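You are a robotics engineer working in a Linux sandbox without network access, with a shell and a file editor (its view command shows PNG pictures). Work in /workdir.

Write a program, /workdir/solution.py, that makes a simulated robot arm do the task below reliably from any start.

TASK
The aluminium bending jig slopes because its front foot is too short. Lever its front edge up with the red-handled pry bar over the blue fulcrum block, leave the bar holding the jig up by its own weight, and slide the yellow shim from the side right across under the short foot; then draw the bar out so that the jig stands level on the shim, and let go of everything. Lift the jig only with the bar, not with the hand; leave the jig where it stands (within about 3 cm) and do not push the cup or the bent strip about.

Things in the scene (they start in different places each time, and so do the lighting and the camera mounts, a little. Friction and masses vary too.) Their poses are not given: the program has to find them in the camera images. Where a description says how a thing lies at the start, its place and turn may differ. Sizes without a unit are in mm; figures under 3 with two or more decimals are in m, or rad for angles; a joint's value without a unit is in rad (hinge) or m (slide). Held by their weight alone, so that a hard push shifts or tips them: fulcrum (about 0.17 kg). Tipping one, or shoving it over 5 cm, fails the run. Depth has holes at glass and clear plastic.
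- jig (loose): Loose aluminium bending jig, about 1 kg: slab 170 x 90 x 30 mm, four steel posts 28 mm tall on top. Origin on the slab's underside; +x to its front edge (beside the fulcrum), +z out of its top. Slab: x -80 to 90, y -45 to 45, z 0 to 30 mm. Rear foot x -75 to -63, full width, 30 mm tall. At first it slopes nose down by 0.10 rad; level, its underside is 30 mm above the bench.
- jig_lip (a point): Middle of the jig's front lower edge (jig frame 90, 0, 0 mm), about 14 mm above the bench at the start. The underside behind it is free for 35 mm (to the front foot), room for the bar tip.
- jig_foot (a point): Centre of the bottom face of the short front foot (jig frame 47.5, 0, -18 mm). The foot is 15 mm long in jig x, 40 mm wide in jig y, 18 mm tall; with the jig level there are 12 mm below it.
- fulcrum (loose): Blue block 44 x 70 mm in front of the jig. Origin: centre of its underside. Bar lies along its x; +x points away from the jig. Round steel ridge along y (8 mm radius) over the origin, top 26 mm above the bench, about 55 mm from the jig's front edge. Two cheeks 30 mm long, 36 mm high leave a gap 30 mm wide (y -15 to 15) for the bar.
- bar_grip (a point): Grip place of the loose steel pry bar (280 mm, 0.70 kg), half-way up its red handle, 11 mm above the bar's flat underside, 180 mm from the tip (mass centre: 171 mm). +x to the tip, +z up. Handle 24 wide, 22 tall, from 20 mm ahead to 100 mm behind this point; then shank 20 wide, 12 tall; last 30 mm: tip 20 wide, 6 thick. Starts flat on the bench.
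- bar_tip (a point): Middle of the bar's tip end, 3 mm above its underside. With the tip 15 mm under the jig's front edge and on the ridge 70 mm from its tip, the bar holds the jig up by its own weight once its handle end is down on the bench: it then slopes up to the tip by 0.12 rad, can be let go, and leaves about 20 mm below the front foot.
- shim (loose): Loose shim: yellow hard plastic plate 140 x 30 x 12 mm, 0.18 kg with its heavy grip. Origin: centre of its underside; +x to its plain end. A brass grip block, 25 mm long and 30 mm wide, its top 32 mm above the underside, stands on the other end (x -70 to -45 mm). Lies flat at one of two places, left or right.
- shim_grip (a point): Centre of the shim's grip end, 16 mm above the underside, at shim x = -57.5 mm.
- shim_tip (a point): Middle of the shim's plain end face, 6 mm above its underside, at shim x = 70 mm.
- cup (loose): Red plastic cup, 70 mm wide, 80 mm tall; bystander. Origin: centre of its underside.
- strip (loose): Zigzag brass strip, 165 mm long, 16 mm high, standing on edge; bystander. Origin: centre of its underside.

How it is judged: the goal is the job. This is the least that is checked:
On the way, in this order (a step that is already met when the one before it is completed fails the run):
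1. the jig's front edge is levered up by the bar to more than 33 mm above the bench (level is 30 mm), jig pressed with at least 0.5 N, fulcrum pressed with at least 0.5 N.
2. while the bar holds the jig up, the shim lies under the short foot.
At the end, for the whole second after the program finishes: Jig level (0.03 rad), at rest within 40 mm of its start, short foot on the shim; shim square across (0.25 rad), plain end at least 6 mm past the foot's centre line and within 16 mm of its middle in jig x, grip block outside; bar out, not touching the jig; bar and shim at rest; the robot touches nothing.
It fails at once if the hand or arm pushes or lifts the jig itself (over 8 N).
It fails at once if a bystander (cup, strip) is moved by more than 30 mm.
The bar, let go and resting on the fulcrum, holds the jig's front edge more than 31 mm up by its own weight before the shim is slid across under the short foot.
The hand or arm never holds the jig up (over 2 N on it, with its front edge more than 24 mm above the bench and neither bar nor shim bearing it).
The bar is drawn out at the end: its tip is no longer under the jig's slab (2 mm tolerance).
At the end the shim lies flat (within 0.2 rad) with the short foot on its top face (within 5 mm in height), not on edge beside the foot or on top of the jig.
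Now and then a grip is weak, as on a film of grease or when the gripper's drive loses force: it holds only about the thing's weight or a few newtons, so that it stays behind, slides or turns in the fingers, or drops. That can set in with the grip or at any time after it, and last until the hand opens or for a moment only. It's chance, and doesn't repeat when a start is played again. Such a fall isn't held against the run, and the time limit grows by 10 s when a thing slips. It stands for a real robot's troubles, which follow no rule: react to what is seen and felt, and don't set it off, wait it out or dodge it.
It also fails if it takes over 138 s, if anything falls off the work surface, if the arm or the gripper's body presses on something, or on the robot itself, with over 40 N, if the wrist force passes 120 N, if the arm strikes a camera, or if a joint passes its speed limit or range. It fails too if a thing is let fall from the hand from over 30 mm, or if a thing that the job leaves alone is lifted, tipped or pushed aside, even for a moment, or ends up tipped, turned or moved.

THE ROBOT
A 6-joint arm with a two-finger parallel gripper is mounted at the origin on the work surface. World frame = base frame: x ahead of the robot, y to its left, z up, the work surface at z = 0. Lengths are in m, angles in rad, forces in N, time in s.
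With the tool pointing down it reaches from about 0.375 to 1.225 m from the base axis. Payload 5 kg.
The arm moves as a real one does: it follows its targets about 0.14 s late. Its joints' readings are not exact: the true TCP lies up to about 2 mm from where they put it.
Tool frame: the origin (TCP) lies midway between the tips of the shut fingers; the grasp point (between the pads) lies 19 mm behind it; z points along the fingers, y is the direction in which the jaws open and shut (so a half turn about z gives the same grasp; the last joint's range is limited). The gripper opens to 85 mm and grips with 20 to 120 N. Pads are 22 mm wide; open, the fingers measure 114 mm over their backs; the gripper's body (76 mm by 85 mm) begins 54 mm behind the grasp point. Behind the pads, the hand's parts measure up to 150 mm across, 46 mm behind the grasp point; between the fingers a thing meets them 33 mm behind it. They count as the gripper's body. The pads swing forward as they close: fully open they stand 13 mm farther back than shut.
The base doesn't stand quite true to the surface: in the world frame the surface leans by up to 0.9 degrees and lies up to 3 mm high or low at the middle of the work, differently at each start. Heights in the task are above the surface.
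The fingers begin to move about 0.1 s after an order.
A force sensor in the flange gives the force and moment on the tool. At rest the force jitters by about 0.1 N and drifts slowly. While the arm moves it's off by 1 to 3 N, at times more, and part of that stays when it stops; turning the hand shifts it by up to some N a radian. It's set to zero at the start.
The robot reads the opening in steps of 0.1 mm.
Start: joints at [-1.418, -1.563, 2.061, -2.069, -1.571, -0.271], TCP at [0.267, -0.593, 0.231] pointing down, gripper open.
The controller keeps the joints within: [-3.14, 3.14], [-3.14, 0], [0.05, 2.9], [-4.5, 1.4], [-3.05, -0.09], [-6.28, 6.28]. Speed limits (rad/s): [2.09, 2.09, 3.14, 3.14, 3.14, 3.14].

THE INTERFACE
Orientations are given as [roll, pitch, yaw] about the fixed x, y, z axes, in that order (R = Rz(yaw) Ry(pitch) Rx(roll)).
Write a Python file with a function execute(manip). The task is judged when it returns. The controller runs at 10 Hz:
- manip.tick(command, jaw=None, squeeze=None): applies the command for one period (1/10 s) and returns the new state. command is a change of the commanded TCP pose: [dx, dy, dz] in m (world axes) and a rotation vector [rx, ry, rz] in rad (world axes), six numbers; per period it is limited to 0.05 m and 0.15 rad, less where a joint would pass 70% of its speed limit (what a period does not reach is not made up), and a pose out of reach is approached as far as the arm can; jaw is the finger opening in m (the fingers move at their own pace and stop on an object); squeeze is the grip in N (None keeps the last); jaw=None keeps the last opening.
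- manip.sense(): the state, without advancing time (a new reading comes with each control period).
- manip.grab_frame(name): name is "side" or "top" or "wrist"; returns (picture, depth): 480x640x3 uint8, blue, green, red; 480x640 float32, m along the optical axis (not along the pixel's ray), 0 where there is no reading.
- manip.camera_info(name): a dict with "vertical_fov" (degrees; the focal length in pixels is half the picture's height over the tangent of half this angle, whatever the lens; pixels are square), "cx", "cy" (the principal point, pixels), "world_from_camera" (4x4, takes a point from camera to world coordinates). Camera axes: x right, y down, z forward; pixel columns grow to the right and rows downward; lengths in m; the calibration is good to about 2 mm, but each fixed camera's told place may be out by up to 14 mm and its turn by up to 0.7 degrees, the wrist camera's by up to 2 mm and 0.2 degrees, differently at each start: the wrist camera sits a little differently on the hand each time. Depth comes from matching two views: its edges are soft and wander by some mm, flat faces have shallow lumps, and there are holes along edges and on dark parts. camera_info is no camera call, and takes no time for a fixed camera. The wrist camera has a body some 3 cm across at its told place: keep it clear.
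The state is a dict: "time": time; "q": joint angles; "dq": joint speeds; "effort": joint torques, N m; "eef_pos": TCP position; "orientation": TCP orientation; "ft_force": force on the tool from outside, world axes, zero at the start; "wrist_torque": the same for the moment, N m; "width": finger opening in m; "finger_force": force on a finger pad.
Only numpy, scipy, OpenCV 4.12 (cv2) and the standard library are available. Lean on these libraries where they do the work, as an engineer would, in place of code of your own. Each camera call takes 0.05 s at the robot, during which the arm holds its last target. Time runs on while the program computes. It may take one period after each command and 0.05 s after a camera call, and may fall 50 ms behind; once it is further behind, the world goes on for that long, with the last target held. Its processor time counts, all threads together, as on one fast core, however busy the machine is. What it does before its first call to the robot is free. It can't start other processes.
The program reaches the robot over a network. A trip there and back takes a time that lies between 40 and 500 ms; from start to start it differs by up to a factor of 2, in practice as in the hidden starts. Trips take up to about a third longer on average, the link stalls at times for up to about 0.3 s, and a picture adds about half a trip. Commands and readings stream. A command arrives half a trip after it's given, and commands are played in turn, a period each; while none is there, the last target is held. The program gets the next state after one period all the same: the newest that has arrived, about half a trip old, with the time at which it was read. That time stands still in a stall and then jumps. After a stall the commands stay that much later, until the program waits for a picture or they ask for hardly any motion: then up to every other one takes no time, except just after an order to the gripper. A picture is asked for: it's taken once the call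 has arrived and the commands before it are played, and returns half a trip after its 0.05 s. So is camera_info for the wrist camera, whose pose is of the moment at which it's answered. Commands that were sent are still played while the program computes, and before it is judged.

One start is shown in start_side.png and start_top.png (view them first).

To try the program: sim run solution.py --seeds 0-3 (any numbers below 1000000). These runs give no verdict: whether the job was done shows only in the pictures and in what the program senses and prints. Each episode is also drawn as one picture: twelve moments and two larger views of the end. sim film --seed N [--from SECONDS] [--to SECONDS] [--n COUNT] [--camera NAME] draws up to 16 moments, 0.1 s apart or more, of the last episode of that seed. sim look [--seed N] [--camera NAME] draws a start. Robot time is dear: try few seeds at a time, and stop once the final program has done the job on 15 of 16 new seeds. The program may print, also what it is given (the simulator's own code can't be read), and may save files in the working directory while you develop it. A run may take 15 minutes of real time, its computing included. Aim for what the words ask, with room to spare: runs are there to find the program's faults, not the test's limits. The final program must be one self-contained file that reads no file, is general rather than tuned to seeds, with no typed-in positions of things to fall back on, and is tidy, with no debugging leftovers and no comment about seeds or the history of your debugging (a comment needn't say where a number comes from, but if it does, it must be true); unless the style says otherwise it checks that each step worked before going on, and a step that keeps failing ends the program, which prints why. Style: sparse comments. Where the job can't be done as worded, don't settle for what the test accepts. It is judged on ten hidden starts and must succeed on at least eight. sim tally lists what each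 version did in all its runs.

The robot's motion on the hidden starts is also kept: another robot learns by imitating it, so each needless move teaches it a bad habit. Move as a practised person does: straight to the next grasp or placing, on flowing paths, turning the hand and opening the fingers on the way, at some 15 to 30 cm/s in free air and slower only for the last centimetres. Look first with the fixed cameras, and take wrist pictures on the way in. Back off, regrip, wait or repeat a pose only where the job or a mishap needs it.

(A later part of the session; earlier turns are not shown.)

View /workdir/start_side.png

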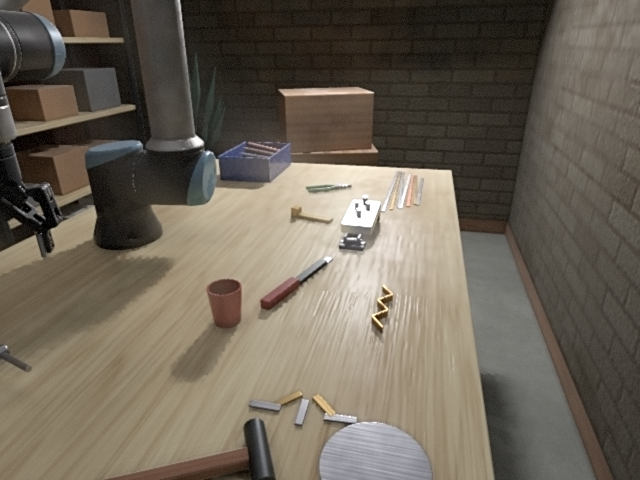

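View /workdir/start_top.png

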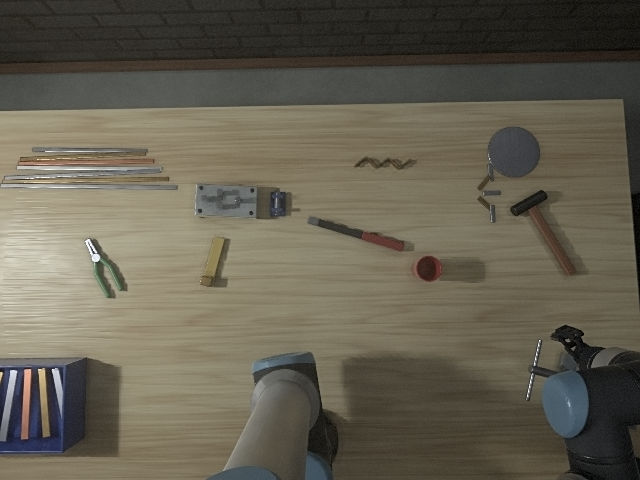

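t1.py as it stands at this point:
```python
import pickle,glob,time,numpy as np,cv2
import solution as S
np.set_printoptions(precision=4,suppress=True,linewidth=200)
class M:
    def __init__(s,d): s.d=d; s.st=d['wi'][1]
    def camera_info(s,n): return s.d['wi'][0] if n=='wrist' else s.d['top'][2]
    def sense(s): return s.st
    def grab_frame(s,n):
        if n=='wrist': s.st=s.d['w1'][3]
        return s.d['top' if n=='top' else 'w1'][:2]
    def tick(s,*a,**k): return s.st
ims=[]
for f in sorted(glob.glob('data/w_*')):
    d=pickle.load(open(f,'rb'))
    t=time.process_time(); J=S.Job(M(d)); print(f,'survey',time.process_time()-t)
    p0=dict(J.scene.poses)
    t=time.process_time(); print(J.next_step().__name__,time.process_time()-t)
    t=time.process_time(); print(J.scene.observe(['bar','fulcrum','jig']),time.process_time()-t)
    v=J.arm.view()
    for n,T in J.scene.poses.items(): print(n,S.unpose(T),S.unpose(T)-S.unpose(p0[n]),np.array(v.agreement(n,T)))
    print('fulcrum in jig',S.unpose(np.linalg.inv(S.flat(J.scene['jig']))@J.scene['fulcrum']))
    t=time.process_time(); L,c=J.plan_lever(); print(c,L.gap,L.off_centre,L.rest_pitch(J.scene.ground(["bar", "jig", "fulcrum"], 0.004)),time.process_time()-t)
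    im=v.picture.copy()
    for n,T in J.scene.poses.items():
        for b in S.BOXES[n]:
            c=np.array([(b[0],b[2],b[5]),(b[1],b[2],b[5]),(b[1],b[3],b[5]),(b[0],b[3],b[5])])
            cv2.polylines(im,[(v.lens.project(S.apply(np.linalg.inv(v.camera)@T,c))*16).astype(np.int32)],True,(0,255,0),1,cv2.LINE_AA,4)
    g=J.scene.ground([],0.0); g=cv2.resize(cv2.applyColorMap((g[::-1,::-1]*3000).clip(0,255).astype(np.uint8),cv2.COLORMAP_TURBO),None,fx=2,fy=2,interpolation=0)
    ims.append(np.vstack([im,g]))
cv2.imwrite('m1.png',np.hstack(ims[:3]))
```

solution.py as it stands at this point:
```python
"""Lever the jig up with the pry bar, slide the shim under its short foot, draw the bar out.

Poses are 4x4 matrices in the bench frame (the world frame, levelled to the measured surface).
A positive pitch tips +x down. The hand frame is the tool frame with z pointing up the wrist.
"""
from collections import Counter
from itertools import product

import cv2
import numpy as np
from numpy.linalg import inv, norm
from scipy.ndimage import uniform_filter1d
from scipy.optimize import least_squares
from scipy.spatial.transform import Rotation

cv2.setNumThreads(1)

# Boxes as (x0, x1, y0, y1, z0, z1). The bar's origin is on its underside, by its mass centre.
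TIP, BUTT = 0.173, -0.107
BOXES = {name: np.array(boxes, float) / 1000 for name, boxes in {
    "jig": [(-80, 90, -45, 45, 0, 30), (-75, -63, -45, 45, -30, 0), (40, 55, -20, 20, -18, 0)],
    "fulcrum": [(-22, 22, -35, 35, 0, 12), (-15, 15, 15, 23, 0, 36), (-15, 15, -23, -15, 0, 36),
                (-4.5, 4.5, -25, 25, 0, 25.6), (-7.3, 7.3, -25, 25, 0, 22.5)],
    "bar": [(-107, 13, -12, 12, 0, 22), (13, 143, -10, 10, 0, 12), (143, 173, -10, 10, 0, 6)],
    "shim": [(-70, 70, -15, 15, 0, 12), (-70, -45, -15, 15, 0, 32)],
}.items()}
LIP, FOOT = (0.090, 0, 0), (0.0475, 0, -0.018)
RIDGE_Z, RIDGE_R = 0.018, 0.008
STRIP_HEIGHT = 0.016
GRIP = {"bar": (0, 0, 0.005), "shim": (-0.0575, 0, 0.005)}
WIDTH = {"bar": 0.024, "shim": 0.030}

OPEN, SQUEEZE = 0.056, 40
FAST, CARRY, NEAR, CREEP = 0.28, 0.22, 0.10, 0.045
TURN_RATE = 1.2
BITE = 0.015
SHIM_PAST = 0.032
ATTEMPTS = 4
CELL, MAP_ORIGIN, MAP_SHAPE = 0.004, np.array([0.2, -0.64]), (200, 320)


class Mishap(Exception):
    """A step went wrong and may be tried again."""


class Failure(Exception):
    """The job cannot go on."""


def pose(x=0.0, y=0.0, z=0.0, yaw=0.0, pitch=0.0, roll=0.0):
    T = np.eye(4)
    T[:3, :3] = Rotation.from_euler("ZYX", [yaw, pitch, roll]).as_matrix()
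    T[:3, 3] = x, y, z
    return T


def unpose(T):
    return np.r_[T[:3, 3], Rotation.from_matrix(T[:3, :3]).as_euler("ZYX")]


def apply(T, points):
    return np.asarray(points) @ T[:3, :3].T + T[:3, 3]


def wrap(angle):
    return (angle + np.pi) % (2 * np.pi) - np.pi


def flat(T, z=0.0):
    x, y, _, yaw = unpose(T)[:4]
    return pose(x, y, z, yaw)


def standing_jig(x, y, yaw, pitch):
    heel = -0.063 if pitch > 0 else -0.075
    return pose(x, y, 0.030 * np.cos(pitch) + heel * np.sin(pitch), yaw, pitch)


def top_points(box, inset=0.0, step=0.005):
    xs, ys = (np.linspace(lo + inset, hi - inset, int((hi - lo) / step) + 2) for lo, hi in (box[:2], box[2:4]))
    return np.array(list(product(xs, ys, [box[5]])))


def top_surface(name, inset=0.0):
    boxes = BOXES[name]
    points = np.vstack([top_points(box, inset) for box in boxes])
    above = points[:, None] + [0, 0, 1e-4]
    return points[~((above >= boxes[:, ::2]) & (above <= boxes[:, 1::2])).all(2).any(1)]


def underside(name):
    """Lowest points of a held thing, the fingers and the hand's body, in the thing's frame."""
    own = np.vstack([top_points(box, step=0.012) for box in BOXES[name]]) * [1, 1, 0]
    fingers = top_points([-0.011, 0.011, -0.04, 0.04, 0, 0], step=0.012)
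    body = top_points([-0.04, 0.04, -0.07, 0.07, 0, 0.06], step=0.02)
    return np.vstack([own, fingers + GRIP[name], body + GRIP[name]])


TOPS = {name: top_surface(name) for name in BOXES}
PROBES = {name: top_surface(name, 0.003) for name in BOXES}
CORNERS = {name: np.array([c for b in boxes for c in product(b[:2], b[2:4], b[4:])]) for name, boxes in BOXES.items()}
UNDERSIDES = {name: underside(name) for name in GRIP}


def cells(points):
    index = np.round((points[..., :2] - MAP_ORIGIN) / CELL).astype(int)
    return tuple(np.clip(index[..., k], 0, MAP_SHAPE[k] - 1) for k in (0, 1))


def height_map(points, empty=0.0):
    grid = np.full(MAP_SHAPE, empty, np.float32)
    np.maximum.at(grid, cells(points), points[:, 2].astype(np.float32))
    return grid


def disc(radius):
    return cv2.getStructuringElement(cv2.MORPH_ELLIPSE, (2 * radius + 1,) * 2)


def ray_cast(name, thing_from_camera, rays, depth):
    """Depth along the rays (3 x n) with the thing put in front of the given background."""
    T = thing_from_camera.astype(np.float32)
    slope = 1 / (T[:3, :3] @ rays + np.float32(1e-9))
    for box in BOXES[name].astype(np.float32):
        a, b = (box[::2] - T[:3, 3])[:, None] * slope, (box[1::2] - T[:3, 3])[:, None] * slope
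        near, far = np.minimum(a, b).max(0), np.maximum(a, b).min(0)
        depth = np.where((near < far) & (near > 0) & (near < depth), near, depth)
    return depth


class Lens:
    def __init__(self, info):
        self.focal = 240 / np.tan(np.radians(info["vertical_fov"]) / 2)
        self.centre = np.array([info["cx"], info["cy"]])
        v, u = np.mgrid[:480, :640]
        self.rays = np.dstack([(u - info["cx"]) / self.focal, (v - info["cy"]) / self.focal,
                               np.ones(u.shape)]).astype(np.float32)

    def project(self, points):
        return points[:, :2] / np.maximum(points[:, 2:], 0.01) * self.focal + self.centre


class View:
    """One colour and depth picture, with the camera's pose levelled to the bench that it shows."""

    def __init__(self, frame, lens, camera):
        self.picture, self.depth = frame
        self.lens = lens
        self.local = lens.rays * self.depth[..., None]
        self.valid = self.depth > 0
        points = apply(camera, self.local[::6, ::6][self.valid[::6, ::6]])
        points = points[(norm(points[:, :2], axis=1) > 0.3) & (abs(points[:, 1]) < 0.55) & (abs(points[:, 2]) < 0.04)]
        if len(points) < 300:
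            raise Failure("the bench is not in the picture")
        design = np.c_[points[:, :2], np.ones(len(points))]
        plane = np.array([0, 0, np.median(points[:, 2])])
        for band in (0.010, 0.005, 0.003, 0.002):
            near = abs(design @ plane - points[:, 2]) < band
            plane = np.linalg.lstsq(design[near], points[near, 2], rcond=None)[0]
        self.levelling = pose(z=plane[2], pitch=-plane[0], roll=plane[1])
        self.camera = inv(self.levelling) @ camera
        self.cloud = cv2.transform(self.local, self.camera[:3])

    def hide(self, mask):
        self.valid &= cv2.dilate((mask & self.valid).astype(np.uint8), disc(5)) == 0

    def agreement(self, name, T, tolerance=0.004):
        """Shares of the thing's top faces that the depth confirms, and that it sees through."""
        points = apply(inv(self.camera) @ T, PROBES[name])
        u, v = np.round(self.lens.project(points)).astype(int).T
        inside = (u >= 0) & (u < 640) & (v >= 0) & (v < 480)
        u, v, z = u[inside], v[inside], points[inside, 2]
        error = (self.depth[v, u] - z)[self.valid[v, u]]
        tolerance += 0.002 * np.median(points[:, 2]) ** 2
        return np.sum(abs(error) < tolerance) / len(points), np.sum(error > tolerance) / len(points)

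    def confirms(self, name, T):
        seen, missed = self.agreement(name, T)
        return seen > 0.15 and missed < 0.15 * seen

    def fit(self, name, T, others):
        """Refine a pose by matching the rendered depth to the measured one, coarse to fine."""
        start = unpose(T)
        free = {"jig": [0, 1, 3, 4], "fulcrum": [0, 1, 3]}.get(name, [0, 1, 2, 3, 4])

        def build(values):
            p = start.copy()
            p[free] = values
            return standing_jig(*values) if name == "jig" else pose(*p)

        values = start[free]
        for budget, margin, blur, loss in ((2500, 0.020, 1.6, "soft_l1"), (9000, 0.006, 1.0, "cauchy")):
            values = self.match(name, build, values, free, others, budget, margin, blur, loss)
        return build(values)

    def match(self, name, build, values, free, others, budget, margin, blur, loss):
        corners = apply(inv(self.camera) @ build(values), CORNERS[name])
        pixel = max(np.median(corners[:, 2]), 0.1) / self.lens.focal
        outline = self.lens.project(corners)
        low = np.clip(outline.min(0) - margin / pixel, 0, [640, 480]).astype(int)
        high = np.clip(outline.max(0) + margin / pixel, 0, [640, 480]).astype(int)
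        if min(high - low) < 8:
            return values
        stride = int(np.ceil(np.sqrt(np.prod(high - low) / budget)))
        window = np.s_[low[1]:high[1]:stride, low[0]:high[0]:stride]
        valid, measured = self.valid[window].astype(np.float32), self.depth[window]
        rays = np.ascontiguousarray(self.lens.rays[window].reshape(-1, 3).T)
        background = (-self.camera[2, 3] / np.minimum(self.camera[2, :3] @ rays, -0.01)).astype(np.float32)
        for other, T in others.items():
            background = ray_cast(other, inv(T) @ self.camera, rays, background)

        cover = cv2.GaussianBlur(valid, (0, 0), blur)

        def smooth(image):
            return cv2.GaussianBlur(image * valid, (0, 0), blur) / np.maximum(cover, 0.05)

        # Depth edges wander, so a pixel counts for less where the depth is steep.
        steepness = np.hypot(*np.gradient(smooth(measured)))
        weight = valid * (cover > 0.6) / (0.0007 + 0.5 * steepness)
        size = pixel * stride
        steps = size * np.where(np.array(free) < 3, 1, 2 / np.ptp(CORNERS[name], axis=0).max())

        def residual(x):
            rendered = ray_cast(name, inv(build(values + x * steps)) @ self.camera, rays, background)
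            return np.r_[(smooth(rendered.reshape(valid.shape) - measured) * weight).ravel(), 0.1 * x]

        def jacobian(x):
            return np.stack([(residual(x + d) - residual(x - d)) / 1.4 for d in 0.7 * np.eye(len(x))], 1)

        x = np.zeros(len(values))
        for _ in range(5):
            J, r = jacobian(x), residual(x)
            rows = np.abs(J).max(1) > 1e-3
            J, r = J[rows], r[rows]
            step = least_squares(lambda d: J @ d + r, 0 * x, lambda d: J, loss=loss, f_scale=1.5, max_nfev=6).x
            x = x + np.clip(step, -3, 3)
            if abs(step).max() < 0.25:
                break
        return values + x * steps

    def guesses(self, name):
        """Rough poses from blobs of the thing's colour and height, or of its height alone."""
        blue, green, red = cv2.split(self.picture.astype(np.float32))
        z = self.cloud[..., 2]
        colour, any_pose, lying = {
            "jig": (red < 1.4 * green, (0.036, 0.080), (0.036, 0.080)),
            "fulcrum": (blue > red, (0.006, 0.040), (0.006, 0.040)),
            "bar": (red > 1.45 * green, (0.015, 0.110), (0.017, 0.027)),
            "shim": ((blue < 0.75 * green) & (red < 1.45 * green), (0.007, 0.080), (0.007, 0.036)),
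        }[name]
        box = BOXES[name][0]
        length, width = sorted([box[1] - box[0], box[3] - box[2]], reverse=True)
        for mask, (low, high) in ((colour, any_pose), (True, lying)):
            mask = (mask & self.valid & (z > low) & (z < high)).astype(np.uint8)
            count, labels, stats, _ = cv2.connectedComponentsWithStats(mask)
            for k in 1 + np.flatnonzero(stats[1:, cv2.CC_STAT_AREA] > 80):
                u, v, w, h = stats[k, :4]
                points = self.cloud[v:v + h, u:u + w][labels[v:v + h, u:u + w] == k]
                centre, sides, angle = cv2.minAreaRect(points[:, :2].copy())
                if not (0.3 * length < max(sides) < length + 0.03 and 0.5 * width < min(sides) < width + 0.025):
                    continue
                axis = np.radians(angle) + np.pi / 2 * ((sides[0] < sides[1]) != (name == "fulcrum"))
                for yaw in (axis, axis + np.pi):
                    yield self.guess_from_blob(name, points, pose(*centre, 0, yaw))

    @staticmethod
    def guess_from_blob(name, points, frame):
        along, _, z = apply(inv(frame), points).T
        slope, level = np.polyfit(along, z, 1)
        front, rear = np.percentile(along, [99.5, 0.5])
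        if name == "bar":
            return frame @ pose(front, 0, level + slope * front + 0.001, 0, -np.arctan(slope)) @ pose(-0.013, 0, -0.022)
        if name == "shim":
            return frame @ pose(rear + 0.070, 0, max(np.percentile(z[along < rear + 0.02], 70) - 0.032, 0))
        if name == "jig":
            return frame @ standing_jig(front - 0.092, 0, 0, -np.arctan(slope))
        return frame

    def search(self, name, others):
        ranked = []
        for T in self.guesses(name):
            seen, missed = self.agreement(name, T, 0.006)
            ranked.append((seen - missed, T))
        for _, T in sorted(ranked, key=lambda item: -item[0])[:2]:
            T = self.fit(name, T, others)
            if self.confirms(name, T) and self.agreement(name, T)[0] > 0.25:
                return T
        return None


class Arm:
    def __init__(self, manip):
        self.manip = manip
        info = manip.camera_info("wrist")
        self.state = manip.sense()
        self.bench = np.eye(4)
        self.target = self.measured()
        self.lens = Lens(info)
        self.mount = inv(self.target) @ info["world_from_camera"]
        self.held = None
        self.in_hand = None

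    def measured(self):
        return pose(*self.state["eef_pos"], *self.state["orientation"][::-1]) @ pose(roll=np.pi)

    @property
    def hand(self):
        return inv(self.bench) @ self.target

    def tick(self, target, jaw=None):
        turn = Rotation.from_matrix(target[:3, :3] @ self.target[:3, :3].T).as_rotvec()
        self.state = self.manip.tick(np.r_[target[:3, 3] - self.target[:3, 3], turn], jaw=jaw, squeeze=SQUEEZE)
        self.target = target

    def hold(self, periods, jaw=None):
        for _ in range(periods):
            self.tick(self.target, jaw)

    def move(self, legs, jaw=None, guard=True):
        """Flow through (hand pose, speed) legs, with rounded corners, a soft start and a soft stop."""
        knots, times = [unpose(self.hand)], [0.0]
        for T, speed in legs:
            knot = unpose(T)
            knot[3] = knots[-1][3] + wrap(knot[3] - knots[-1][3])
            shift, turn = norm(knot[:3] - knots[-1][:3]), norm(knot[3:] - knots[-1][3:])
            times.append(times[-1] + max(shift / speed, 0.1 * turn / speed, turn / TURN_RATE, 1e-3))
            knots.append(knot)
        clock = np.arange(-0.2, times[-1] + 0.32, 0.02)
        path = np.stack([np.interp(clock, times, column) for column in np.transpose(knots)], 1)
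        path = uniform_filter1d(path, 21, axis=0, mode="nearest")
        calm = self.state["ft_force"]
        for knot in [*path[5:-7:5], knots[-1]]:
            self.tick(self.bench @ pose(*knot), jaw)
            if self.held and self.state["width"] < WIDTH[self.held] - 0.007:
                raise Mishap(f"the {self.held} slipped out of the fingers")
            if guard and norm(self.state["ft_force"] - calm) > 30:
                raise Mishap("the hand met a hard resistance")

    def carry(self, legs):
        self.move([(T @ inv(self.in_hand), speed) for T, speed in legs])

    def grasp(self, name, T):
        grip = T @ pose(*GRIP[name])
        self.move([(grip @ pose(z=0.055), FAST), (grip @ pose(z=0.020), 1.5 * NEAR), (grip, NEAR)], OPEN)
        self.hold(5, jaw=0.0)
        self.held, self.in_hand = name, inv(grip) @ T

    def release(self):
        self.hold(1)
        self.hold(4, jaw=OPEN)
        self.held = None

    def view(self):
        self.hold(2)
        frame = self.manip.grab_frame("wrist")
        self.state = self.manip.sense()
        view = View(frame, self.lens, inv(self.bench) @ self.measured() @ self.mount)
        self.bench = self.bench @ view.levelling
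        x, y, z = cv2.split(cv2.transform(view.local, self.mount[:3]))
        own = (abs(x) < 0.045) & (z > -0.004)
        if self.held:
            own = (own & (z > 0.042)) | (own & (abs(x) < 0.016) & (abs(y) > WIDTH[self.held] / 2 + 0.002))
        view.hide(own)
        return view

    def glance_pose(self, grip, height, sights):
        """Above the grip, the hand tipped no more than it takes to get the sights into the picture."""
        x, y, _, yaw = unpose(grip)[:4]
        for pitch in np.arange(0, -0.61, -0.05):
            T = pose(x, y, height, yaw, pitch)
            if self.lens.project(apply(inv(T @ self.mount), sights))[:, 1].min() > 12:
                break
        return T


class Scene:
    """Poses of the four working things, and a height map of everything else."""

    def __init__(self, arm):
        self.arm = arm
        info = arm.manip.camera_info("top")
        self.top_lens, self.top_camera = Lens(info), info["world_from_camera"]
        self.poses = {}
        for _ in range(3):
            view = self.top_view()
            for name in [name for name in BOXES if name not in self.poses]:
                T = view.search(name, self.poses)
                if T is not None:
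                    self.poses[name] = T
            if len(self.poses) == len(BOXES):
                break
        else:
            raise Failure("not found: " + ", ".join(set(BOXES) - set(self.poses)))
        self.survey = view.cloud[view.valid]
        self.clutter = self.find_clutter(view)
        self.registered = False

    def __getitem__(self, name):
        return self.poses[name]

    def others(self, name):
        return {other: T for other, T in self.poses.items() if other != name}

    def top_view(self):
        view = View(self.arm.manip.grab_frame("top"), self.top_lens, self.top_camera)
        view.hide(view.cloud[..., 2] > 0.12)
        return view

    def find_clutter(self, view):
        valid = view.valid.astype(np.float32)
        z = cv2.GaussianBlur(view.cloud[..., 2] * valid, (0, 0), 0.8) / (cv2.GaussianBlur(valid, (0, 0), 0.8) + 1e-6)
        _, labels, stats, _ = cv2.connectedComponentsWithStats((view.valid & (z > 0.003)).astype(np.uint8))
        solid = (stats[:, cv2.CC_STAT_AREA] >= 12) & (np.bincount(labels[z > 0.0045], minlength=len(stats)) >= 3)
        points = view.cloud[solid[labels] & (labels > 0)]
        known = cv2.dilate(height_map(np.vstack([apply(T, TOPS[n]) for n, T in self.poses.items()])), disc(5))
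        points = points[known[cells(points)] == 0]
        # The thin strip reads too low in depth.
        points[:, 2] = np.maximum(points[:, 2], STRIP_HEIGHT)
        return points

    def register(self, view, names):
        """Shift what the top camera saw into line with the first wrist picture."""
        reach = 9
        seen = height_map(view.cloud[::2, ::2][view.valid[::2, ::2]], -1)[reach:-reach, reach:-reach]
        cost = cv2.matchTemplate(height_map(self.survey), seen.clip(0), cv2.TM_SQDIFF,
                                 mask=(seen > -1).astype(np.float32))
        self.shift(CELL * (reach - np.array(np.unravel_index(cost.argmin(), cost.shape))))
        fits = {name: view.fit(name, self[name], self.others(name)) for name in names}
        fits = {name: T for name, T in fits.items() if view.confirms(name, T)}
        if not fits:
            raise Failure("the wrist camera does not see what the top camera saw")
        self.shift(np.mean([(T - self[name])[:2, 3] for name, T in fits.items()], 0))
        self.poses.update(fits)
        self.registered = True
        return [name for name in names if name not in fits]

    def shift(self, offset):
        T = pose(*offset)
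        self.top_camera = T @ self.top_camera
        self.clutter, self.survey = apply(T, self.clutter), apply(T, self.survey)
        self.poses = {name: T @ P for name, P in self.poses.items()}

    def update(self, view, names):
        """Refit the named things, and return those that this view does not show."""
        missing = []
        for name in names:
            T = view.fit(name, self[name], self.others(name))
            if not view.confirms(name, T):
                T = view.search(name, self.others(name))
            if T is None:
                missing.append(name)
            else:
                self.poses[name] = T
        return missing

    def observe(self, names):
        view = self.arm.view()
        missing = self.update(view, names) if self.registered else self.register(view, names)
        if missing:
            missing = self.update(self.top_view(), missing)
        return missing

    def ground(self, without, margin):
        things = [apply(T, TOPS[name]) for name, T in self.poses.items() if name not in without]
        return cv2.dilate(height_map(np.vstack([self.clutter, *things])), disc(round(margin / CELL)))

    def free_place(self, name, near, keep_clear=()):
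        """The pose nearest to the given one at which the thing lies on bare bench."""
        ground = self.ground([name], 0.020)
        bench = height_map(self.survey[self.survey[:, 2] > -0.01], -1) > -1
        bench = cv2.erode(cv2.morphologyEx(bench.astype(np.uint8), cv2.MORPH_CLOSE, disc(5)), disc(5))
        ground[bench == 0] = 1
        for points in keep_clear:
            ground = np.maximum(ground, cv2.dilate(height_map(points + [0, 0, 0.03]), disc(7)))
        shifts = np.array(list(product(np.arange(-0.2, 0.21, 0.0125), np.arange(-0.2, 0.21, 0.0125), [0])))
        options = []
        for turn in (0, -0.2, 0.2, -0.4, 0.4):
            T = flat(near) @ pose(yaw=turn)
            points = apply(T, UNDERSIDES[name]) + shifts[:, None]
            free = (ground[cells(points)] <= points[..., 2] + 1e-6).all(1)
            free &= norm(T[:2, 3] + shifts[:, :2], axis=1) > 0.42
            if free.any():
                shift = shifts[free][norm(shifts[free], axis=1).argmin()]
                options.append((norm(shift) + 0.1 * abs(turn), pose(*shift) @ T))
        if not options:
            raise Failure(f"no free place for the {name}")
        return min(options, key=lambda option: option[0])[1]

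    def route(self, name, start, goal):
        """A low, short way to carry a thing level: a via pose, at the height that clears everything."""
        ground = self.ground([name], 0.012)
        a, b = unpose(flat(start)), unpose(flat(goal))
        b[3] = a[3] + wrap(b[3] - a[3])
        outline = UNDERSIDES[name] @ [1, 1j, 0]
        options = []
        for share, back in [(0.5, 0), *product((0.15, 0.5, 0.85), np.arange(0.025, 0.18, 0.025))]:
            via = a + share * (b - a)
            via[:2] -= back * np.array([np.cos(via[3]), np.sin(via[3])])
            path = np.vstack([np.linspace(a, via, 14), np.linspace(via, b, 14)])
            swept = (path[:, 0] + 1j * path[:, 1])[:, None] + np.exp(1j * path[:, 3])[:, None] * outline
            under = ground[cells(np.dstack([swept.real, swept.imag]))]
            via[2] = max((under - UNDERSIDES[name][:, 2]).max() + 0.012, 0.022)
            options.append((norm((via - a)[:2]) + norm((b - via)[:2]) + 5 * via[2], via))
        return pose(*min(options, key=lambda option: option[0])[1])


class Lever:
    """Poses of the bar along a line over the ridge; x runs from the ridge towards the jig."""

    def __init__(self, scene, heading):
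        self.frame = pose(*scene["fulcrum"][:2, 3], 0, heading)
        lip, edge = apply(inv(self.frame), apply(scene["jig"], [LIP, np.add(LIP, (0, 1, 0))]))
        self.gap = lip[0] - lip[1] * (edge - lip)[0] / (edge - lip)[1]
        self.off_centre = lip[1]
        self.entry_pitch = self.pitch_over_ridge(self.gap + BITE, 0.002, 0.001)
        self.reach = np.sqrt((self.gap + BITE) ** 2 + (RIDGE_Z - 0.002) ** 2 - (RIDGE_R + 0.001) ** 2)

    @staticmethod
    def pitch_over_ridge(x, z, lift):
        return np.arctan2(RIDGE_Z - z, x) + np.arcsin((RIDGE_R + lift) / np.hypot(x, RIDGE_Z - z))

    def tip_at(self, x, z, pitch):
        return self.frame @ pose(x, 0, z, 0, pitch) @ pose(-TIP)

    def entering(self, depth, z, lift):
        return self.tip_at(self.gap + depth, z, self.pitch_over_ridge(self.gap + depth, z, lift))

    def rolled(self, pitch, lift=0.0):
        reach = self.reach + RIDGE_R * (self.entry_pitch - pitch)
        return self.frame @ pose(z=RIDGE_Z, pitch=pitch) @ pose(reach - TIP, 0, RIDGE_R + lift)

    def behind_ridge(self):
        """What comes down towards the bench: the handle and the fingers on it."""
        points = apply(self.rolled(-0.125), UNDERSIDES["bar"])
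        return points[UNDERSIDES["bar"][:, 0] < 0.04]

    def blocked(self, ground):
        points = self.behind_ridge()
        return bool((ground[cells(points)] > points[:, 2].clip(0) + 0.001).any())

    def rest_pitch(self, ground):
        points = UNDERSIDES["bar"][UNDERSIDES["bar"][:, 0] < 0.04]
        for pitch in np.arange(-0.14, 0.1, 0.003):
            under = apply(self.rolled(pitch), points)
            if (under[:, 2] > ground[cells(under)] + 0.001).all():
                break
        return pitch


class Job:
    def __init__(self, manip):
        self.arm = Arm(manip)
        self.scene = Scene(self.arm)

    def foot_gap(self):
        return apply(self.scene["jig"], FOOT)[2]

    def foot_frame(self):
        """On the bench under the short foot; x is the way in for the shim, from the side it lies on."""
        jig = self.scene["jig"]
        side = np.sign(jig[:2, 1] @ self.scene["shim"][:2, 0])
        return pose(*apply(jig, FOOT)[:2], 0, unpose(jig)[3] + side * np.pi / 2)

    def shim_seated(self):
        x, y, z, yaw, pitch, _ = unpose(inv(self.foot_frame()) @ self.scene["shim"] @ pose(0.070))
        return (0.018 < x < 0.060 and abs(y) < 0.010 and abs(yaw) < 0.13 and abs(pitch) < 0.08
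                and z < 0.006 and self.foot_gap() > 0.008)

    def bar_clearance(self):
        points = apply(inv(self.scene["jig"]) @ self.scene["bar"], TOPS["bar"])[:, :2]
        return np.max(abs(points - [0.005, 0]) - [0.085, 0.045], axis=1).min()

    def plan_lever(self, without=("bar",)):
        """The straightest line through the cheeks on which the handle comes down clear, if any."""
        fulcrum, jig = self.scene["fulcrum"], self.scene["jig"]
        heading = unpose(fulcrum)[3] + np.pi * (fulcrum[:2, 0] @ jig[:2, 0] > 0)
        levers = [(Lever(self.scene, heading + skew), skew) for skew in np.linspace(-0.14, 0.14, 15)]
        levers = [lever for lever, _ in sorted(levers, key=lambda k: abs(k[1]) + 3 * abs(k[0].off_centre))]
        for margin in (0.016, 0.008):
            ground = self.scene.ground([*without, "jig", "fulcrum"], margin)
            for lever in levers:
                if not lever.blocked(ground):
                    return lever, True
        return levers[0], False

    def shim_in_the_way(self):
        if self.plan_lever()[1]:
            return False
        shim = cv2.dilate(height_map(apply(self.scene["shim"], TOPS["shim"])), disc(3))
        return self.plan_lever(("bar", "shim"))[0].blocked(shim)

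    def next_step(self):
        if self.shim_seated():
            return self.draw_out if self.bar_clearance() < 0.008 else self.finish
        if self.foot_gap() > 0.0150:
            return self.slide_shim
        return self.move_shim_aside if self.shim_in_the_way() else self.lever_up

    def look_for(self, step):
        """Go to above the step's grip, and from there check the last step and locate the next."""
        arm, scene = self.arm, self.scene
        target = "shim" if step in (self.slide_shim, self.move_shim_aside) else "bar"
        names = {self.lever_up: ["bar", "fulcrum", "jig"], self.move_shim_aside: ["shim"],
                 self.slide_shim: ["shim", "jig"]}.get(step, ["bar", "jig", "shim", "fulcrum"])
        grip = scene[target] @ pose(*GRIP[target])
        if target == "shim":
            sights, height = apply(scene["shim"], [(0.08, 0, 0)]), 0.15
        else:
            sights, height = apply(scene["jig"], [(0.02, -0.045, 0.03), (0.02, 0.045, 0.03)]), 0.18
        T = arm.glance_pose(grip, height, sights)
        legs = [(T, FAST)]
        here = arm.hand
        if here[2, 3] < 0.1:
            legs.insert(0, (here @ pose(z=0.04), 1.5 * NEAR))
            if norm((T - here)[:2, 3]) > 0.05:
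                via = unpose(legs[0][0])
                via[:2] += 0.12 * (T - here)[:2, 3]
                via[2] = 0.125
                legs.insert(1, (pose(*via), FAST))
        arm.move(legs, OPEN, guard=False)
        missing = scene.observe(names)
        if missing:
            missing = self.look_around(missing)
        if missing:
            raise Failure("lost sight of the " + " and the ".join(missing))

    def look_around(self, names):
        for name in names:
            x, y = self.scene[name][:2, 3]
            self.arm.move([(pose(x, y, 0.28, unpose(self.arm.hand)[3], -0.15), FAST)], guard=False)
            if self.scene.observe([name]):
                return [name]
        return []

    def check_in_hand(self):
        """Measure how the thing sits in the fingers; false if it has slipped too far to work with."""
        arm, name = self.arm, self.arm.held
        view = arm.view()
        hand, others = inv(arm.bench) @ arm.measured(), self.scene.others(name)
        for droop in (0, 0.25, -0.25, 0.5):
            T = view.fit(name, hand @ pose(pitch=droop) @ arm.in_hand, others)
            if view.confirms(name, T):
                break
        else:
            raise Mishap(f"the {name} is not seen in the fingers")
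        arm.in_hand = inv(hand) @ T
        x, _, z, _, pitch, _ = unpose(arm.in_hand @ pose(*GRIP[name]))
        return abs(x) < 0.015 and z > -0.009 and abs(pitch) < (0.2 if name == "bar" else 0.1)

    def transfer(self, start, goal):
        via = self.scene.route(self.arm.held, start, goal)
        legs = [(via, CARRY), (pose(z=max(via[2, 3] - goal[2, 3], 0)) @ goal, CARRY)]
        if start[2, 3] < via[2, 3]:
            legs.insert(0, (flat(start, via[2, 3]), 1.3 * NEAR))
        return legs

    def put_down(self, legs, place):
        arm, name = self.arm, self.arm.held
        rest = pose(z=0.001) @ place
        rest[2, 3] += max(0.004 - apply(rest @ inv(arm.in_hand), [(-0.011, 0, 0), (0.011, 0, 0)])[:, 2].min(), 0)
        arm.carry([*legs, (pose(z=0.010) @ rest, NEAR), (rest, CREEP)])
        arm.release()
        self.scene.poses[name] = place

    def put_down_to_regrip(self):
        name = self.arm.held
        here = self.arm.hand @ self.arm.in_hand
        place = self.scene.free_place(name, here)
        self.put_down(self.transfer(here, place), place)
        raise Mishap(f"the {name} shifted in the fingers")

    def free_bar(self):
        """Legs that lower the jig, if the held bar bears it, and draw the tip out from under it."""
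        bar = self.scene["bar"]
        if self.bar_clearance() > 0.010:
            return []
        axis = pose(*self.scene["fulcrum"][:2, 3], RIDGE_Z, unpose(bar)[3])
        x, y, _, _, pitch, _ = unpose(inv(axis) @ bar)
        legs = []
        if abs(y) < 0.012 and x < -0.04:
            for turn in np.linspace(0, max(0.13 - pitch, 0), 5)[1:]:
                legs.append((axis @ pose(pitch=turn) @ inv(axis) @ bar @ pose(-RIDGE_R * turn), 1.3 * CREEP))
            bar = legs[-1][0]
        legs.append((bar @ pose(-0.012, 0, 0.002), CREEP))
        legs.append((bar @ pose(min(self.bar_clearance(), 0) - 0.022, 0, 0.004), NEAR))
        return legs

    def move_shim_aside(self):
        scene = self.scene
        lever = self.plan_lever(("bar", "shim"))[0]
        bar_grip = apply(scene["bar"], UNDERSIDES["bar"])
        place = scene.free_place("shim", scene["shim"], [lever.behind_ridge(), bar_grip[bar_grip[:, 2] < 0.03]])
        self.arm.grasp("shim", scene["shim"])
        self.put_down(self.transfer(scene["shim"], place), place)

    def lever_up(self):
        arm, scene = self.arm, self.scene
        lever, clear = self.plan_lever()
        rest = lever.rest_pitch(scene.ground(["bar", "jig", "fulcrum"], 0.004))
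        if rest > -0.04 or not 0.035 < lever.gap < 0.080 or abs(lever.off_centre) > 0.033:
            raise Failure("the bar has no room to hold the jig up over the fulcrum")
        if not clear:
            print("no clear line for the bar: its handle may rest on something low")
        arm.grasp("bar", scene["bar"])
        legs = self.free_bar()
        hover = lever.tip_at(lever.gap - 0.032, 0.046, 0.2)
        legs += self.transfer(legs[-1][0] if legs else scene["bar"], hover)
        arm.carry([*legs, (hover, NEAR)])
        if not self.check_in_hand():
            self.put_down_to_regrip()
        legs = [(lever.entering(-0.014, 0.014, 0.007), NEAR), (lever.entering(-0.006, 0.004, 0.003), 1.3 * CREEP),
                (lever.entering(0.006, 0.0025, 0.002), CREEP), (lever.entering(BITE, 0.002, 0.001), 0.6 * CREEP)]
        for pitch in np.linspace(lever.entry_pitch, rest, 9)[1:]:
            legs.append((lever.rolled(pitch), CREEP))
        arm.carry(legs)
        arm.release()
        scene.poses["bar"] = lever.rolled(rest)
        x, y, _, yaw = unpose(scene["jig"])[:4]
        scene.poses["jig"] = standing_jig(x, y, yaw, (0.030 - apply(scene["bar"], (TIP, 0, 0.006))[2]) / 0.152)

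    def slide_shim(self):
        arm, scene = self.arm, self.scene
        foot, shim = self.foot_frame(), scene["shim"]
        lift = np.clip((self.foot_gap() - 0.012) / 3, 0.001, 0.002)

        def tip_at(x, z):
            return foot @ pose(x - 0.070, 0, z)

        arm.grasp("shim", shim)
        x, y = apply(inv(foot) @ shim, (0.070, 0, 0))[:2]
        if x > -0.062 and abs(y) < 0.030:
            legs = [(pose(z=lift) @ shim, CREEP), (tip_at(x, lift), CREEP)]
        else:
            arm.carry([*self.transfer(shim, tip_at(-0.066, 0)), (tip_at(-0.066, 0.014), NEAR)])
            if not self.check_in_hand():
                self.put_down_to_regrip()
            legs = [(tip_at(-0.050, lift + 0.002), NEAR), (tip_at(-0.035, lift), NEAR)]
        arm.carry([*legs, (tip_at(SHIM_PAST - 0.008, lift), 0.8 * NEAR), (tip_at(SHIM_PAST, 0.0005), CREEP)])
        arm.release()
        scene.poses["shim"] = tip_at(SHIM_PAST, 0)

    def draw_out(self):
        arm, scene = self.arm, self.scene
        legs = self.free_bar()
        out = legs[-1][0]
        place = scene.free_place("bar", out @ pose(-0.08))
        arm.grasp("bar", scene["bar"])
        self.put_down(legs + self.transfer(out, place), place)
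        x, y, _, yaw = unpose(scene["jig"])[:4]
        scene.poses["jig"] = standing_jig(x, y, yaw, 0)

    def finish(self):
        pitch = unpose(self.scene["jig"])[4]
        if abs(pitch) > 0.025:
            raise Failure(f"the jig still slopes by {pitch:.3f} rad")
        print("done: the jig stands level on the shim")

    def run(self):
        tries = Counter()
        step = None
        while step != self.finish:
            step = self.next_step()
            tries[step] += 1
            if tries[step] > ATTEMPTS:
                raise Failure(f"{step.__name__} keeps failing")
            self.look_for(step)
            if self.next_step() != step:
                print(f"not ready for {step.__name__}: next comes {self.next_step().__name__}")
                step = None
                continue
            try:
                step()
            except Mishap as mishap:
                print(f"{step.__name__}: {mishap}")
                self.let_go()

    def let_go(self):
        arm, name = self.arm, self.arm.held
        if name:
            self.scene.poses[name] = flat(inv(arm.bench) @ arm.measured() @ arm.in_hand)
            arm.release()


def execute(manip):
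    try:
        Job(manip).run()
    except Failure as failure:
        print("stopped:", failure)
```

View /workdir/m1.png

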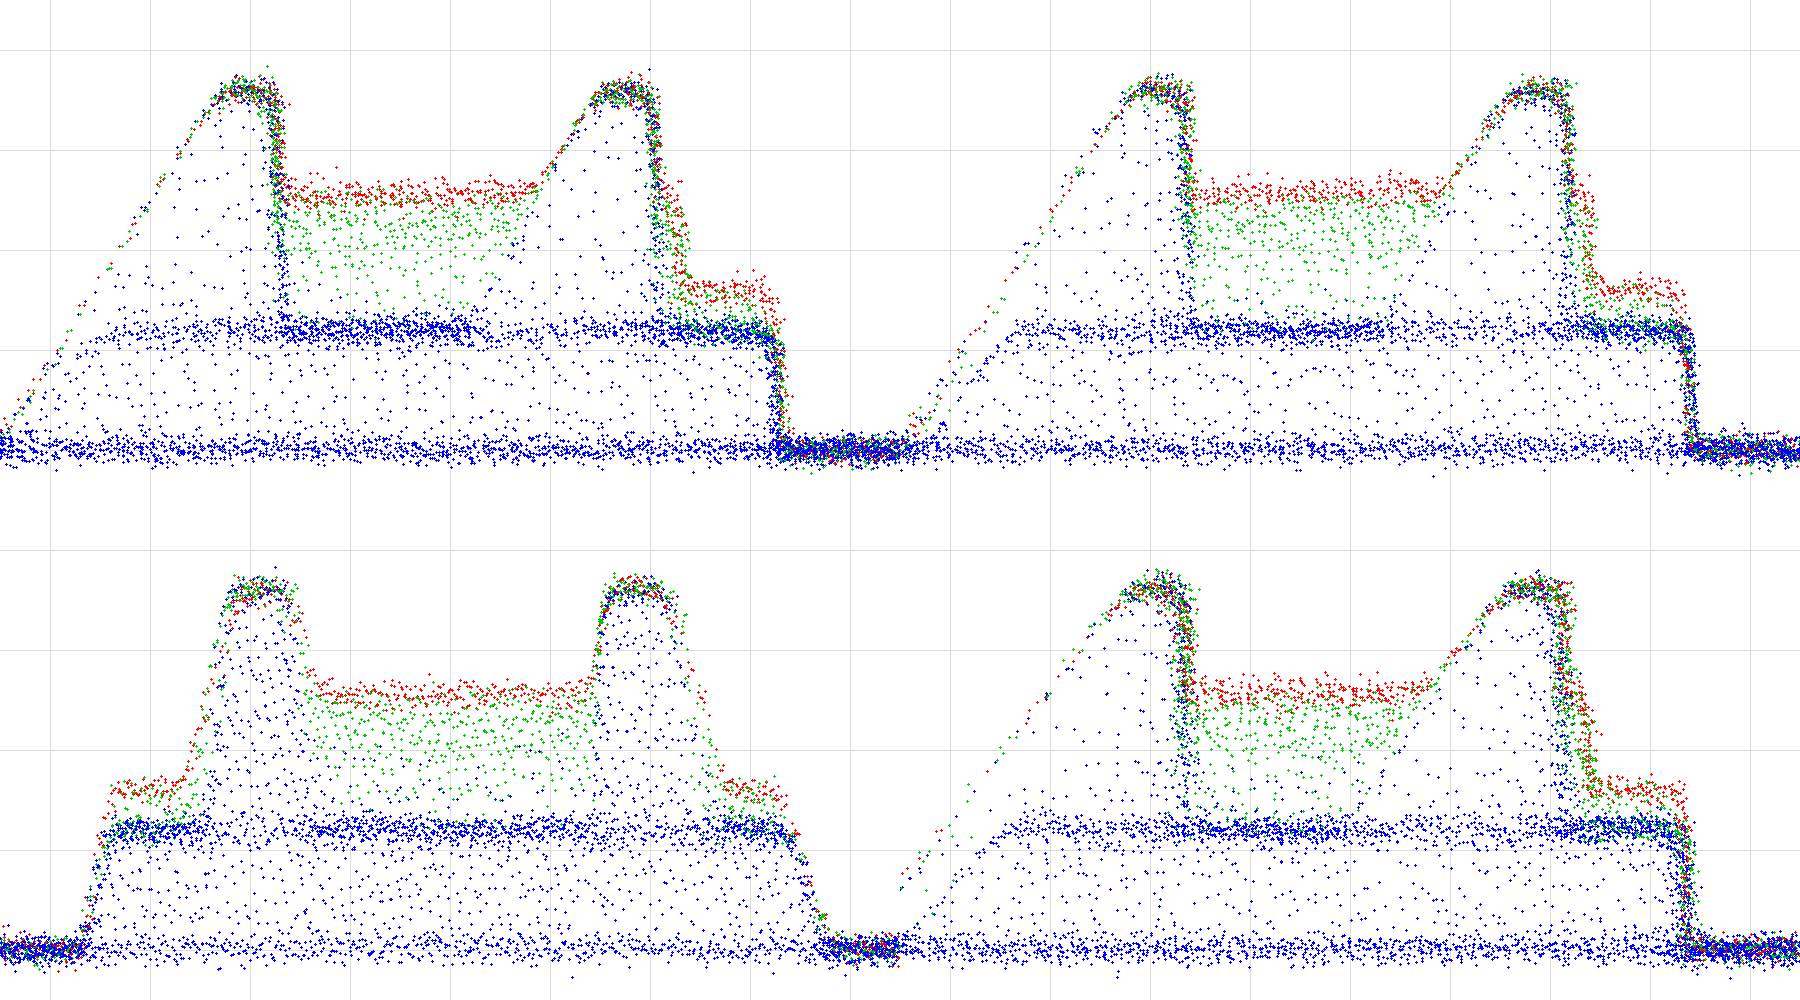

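```bash
cd /workdir; python3 - <<'E'
s=open('solution.py').read()
s=s.replace('''        u, v, z = u[inside], v[inside], points[inside, 2]
        error = (self.depth[v, u] - z)[self.valid[v, u]]
        tolerance += 0.002 * np.median(points[:, 2]) ** 2
''','''        inside[inside] = self.valid[v[inside], u[inside]]
        u, v, z = u[inside], v[inside], points[inside, 2]
        error = self.depth[v, u] - z
        tolerance = tolerance + 0.002 * z ** 2 + 0.5 * self.relief[v, u]
''')
s=s.replace('''        self.valid = self.depth > 0
''','''        self.valid = self.depth > 0
        self.relief = cv2.morphologyEx(cv2.medianBlur(self.depth, 3), cv2.MORPH_GRADIENT, np.ones((3, 3))).clip(0, 0.016)
''')
open('solution.py','w').write(s)
E
export OMP_NUM_THREADS=1 OPENBLAS_NUM_THREADS=1; sed -i 's/ims\[:3\]/[ims[0],ims[1],ims[3]]/' t1.py; sed -i "s/^    p0=dict(J.scene.poses)/    p0=dict(J.scene.poses); tv=J.scene.top_view(); print({n:np.round(tv.agreement(n,T),2) for n,T in p0.items()})/" t1.py; python3 t1.py
```

View /workdir/m1.png

```text
data/w_-0.0772.pkl survey 0.122012277
{'jig': array([0.91, 0.02]), 'fulcrum': array([0.87, 0.01]), 'bar': array([0.99, 0.  ]), 'shim': array([0.99, 0.  ])}
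lever_up 0.008980144000000023
[] 0.08101279
jig [ 0.6888  0.0907  0.0234 -1.4748  0.103   0.    ] [ 0.0042 -0.0132 -0.0002  0.005   0.0036  0.    ] [0.8457 0.    ]
fulcrum [ 0.7054 -0.0544  0.      1.6787  0.      0.    ] [ 0.0056 -0.0126  0.     -0.0177  0.      0.    ] [0.8011 0.    ]
bar [ 0.5711 -0.0846 -0.0001  1.3732 -0.0011  0.    ] [ 0.0053 -0.0135  0.0004 -0.0029 -0.0001  0.    ] [0.9454 0.    ]
shim [ 0.4773  0.2837 -0.0004 -0.3925  0.0061  0.    ] [ 0.005  -0.0131  0.      0.      0.      0.    ] [0. 0.]
fulcrum in jig [ 0.146   0.0026  0.     -3.1297  0.      0.    ]
False 0.05650112795874107 0.0018856849860987568 -0.04399999999999993 0.006305642999999916
data/w_-0.1151.pkl survey 0.10438450099999996
{'jig': array([0.91, 0.02]), 'fulcrum': array([0.92, 0.  ]), 'bar': array([1., 0.]), 'shim': array([1., 0.])}
lever_up 0.002150761000000001
[] 0.07254650799999995
jig [ 0.6628  0.0986  0.0235 -1.6779  0.1012 -0.    ] [ 0.0006  0.0005  0.0001  0.0032 -0.0018 -0.    ] [0.5071 0.    ]
fulcrum [ 0.6451 -0.0458  0.      1.4232  0.      0.    ] [ 0.0004 -0.0001  0.      0.0514  0.      0.    ] [0.8011 0.    ]
bar [ 0.4939 -0.1139 -0.      1.1624 -0.0009 -0.    ] [ 0.0034 -0.0016  0.0008  0.0097 -0.0004 -0.    ] [0.9699 0.    ]
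shim [ 0.4622  0.3712 -0.0004  0.0754  0.0057  0.    ] [ 0.0015 -0.0004  0.      0.      0.      0.    ] [0. 0.]
fulcrum in jig [ 0.1454 -0.0021  0.      3.101   0.      0.    ]
True 0.05592298827319515 0.00012738849816074094 -0.122 0.0032016919999999782
data/w_-0.1257.pkl survey 0.09569382699999995
{'jig': array([0.92, 0.01]), 'fulcrum': array([0.97, 0.  ]), 'bar': array([0.99, 0.  ]), 'shim': array([0.96, 0.03])}
lever_up 0.0020565009999999884
[] 0.08500414300000003
jig [ 0.5897  0.2473  0.0238 -1.8193  0.0966  0.    ] [ 0.0149  0.0005 -0.     -0.0001  0.0001  0.    ] [0.0271 0.0014]
fulcrum [0.5579 0.1015 0.     1.3858 0.     0.    ] [ 0.0141  0.0005  0.     -0.0308  0.      0.    ] [0.8977 0.    ]
bar [ 0.5678 -0.119  -0.      1.1723 -0.0008 -0.    ] [0.0158 0.0007 0.0002 0.0057 0.0026 0.    ] [0.9973 0.    ]
shim [ 0.424   0.2875 -0.0006  0.1663 -0.0006  0.    ] [0.015  0.0006 0.     0.     0.     0.    ] [0.0117 0.    ]
fulcrum in jig [ 0.1491  0.0051  0.     -3.0781  0.      0.    ]
True 0.05962979429146927 0.0012708590392476182 -0.122 0.002874891000000046
data/w_-0.1292.pkl survey 0.08877574399999999
{'jig': array([0.91, 0.03]), 'fulcrum': array([0.95, 0.  ]), 'bar': array([0.99, 0.  ]), 'shim': array([0.98, 0.01])}
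move_shim_aside 0.006649442999999922
[] 0.07007660700000007
jig [ 0.6784  0.0653  0.0235 -1.7369  0.1005  0.    ] [-0.0061  0.004   0.0002 -0.0004 -0.0032  0.    ] [0.5    0.0014]
fulcrum [ 0.6474 -0.0746  0.      1.3851  0.      0.    ] [-0.005   0.0022  0.      0.0179  0.      0.    ] [0.767 0.   ]
bar [ 0.4392 -0.1233  0.      1.2455 -0.0008  0.    ] [-0.0047 -0.0012  0.0007  0.02    0.0008  0.    ] [0.9809 0.    ]
shim [ 0.5934 -0.2331 -0.0007 -0.0821  0.0091  0.    ] [-0.0053  0.0017  0.      0.      0.      0.    ] [0.4023 0.    ]
fulcrum in jig [ 0.1431 -0.0075  0.      3.1219  0.      0.    ]
False 0.05354181881335063 -0.006466314609869683 -0.07699999999999996 0.006200101999999985
```

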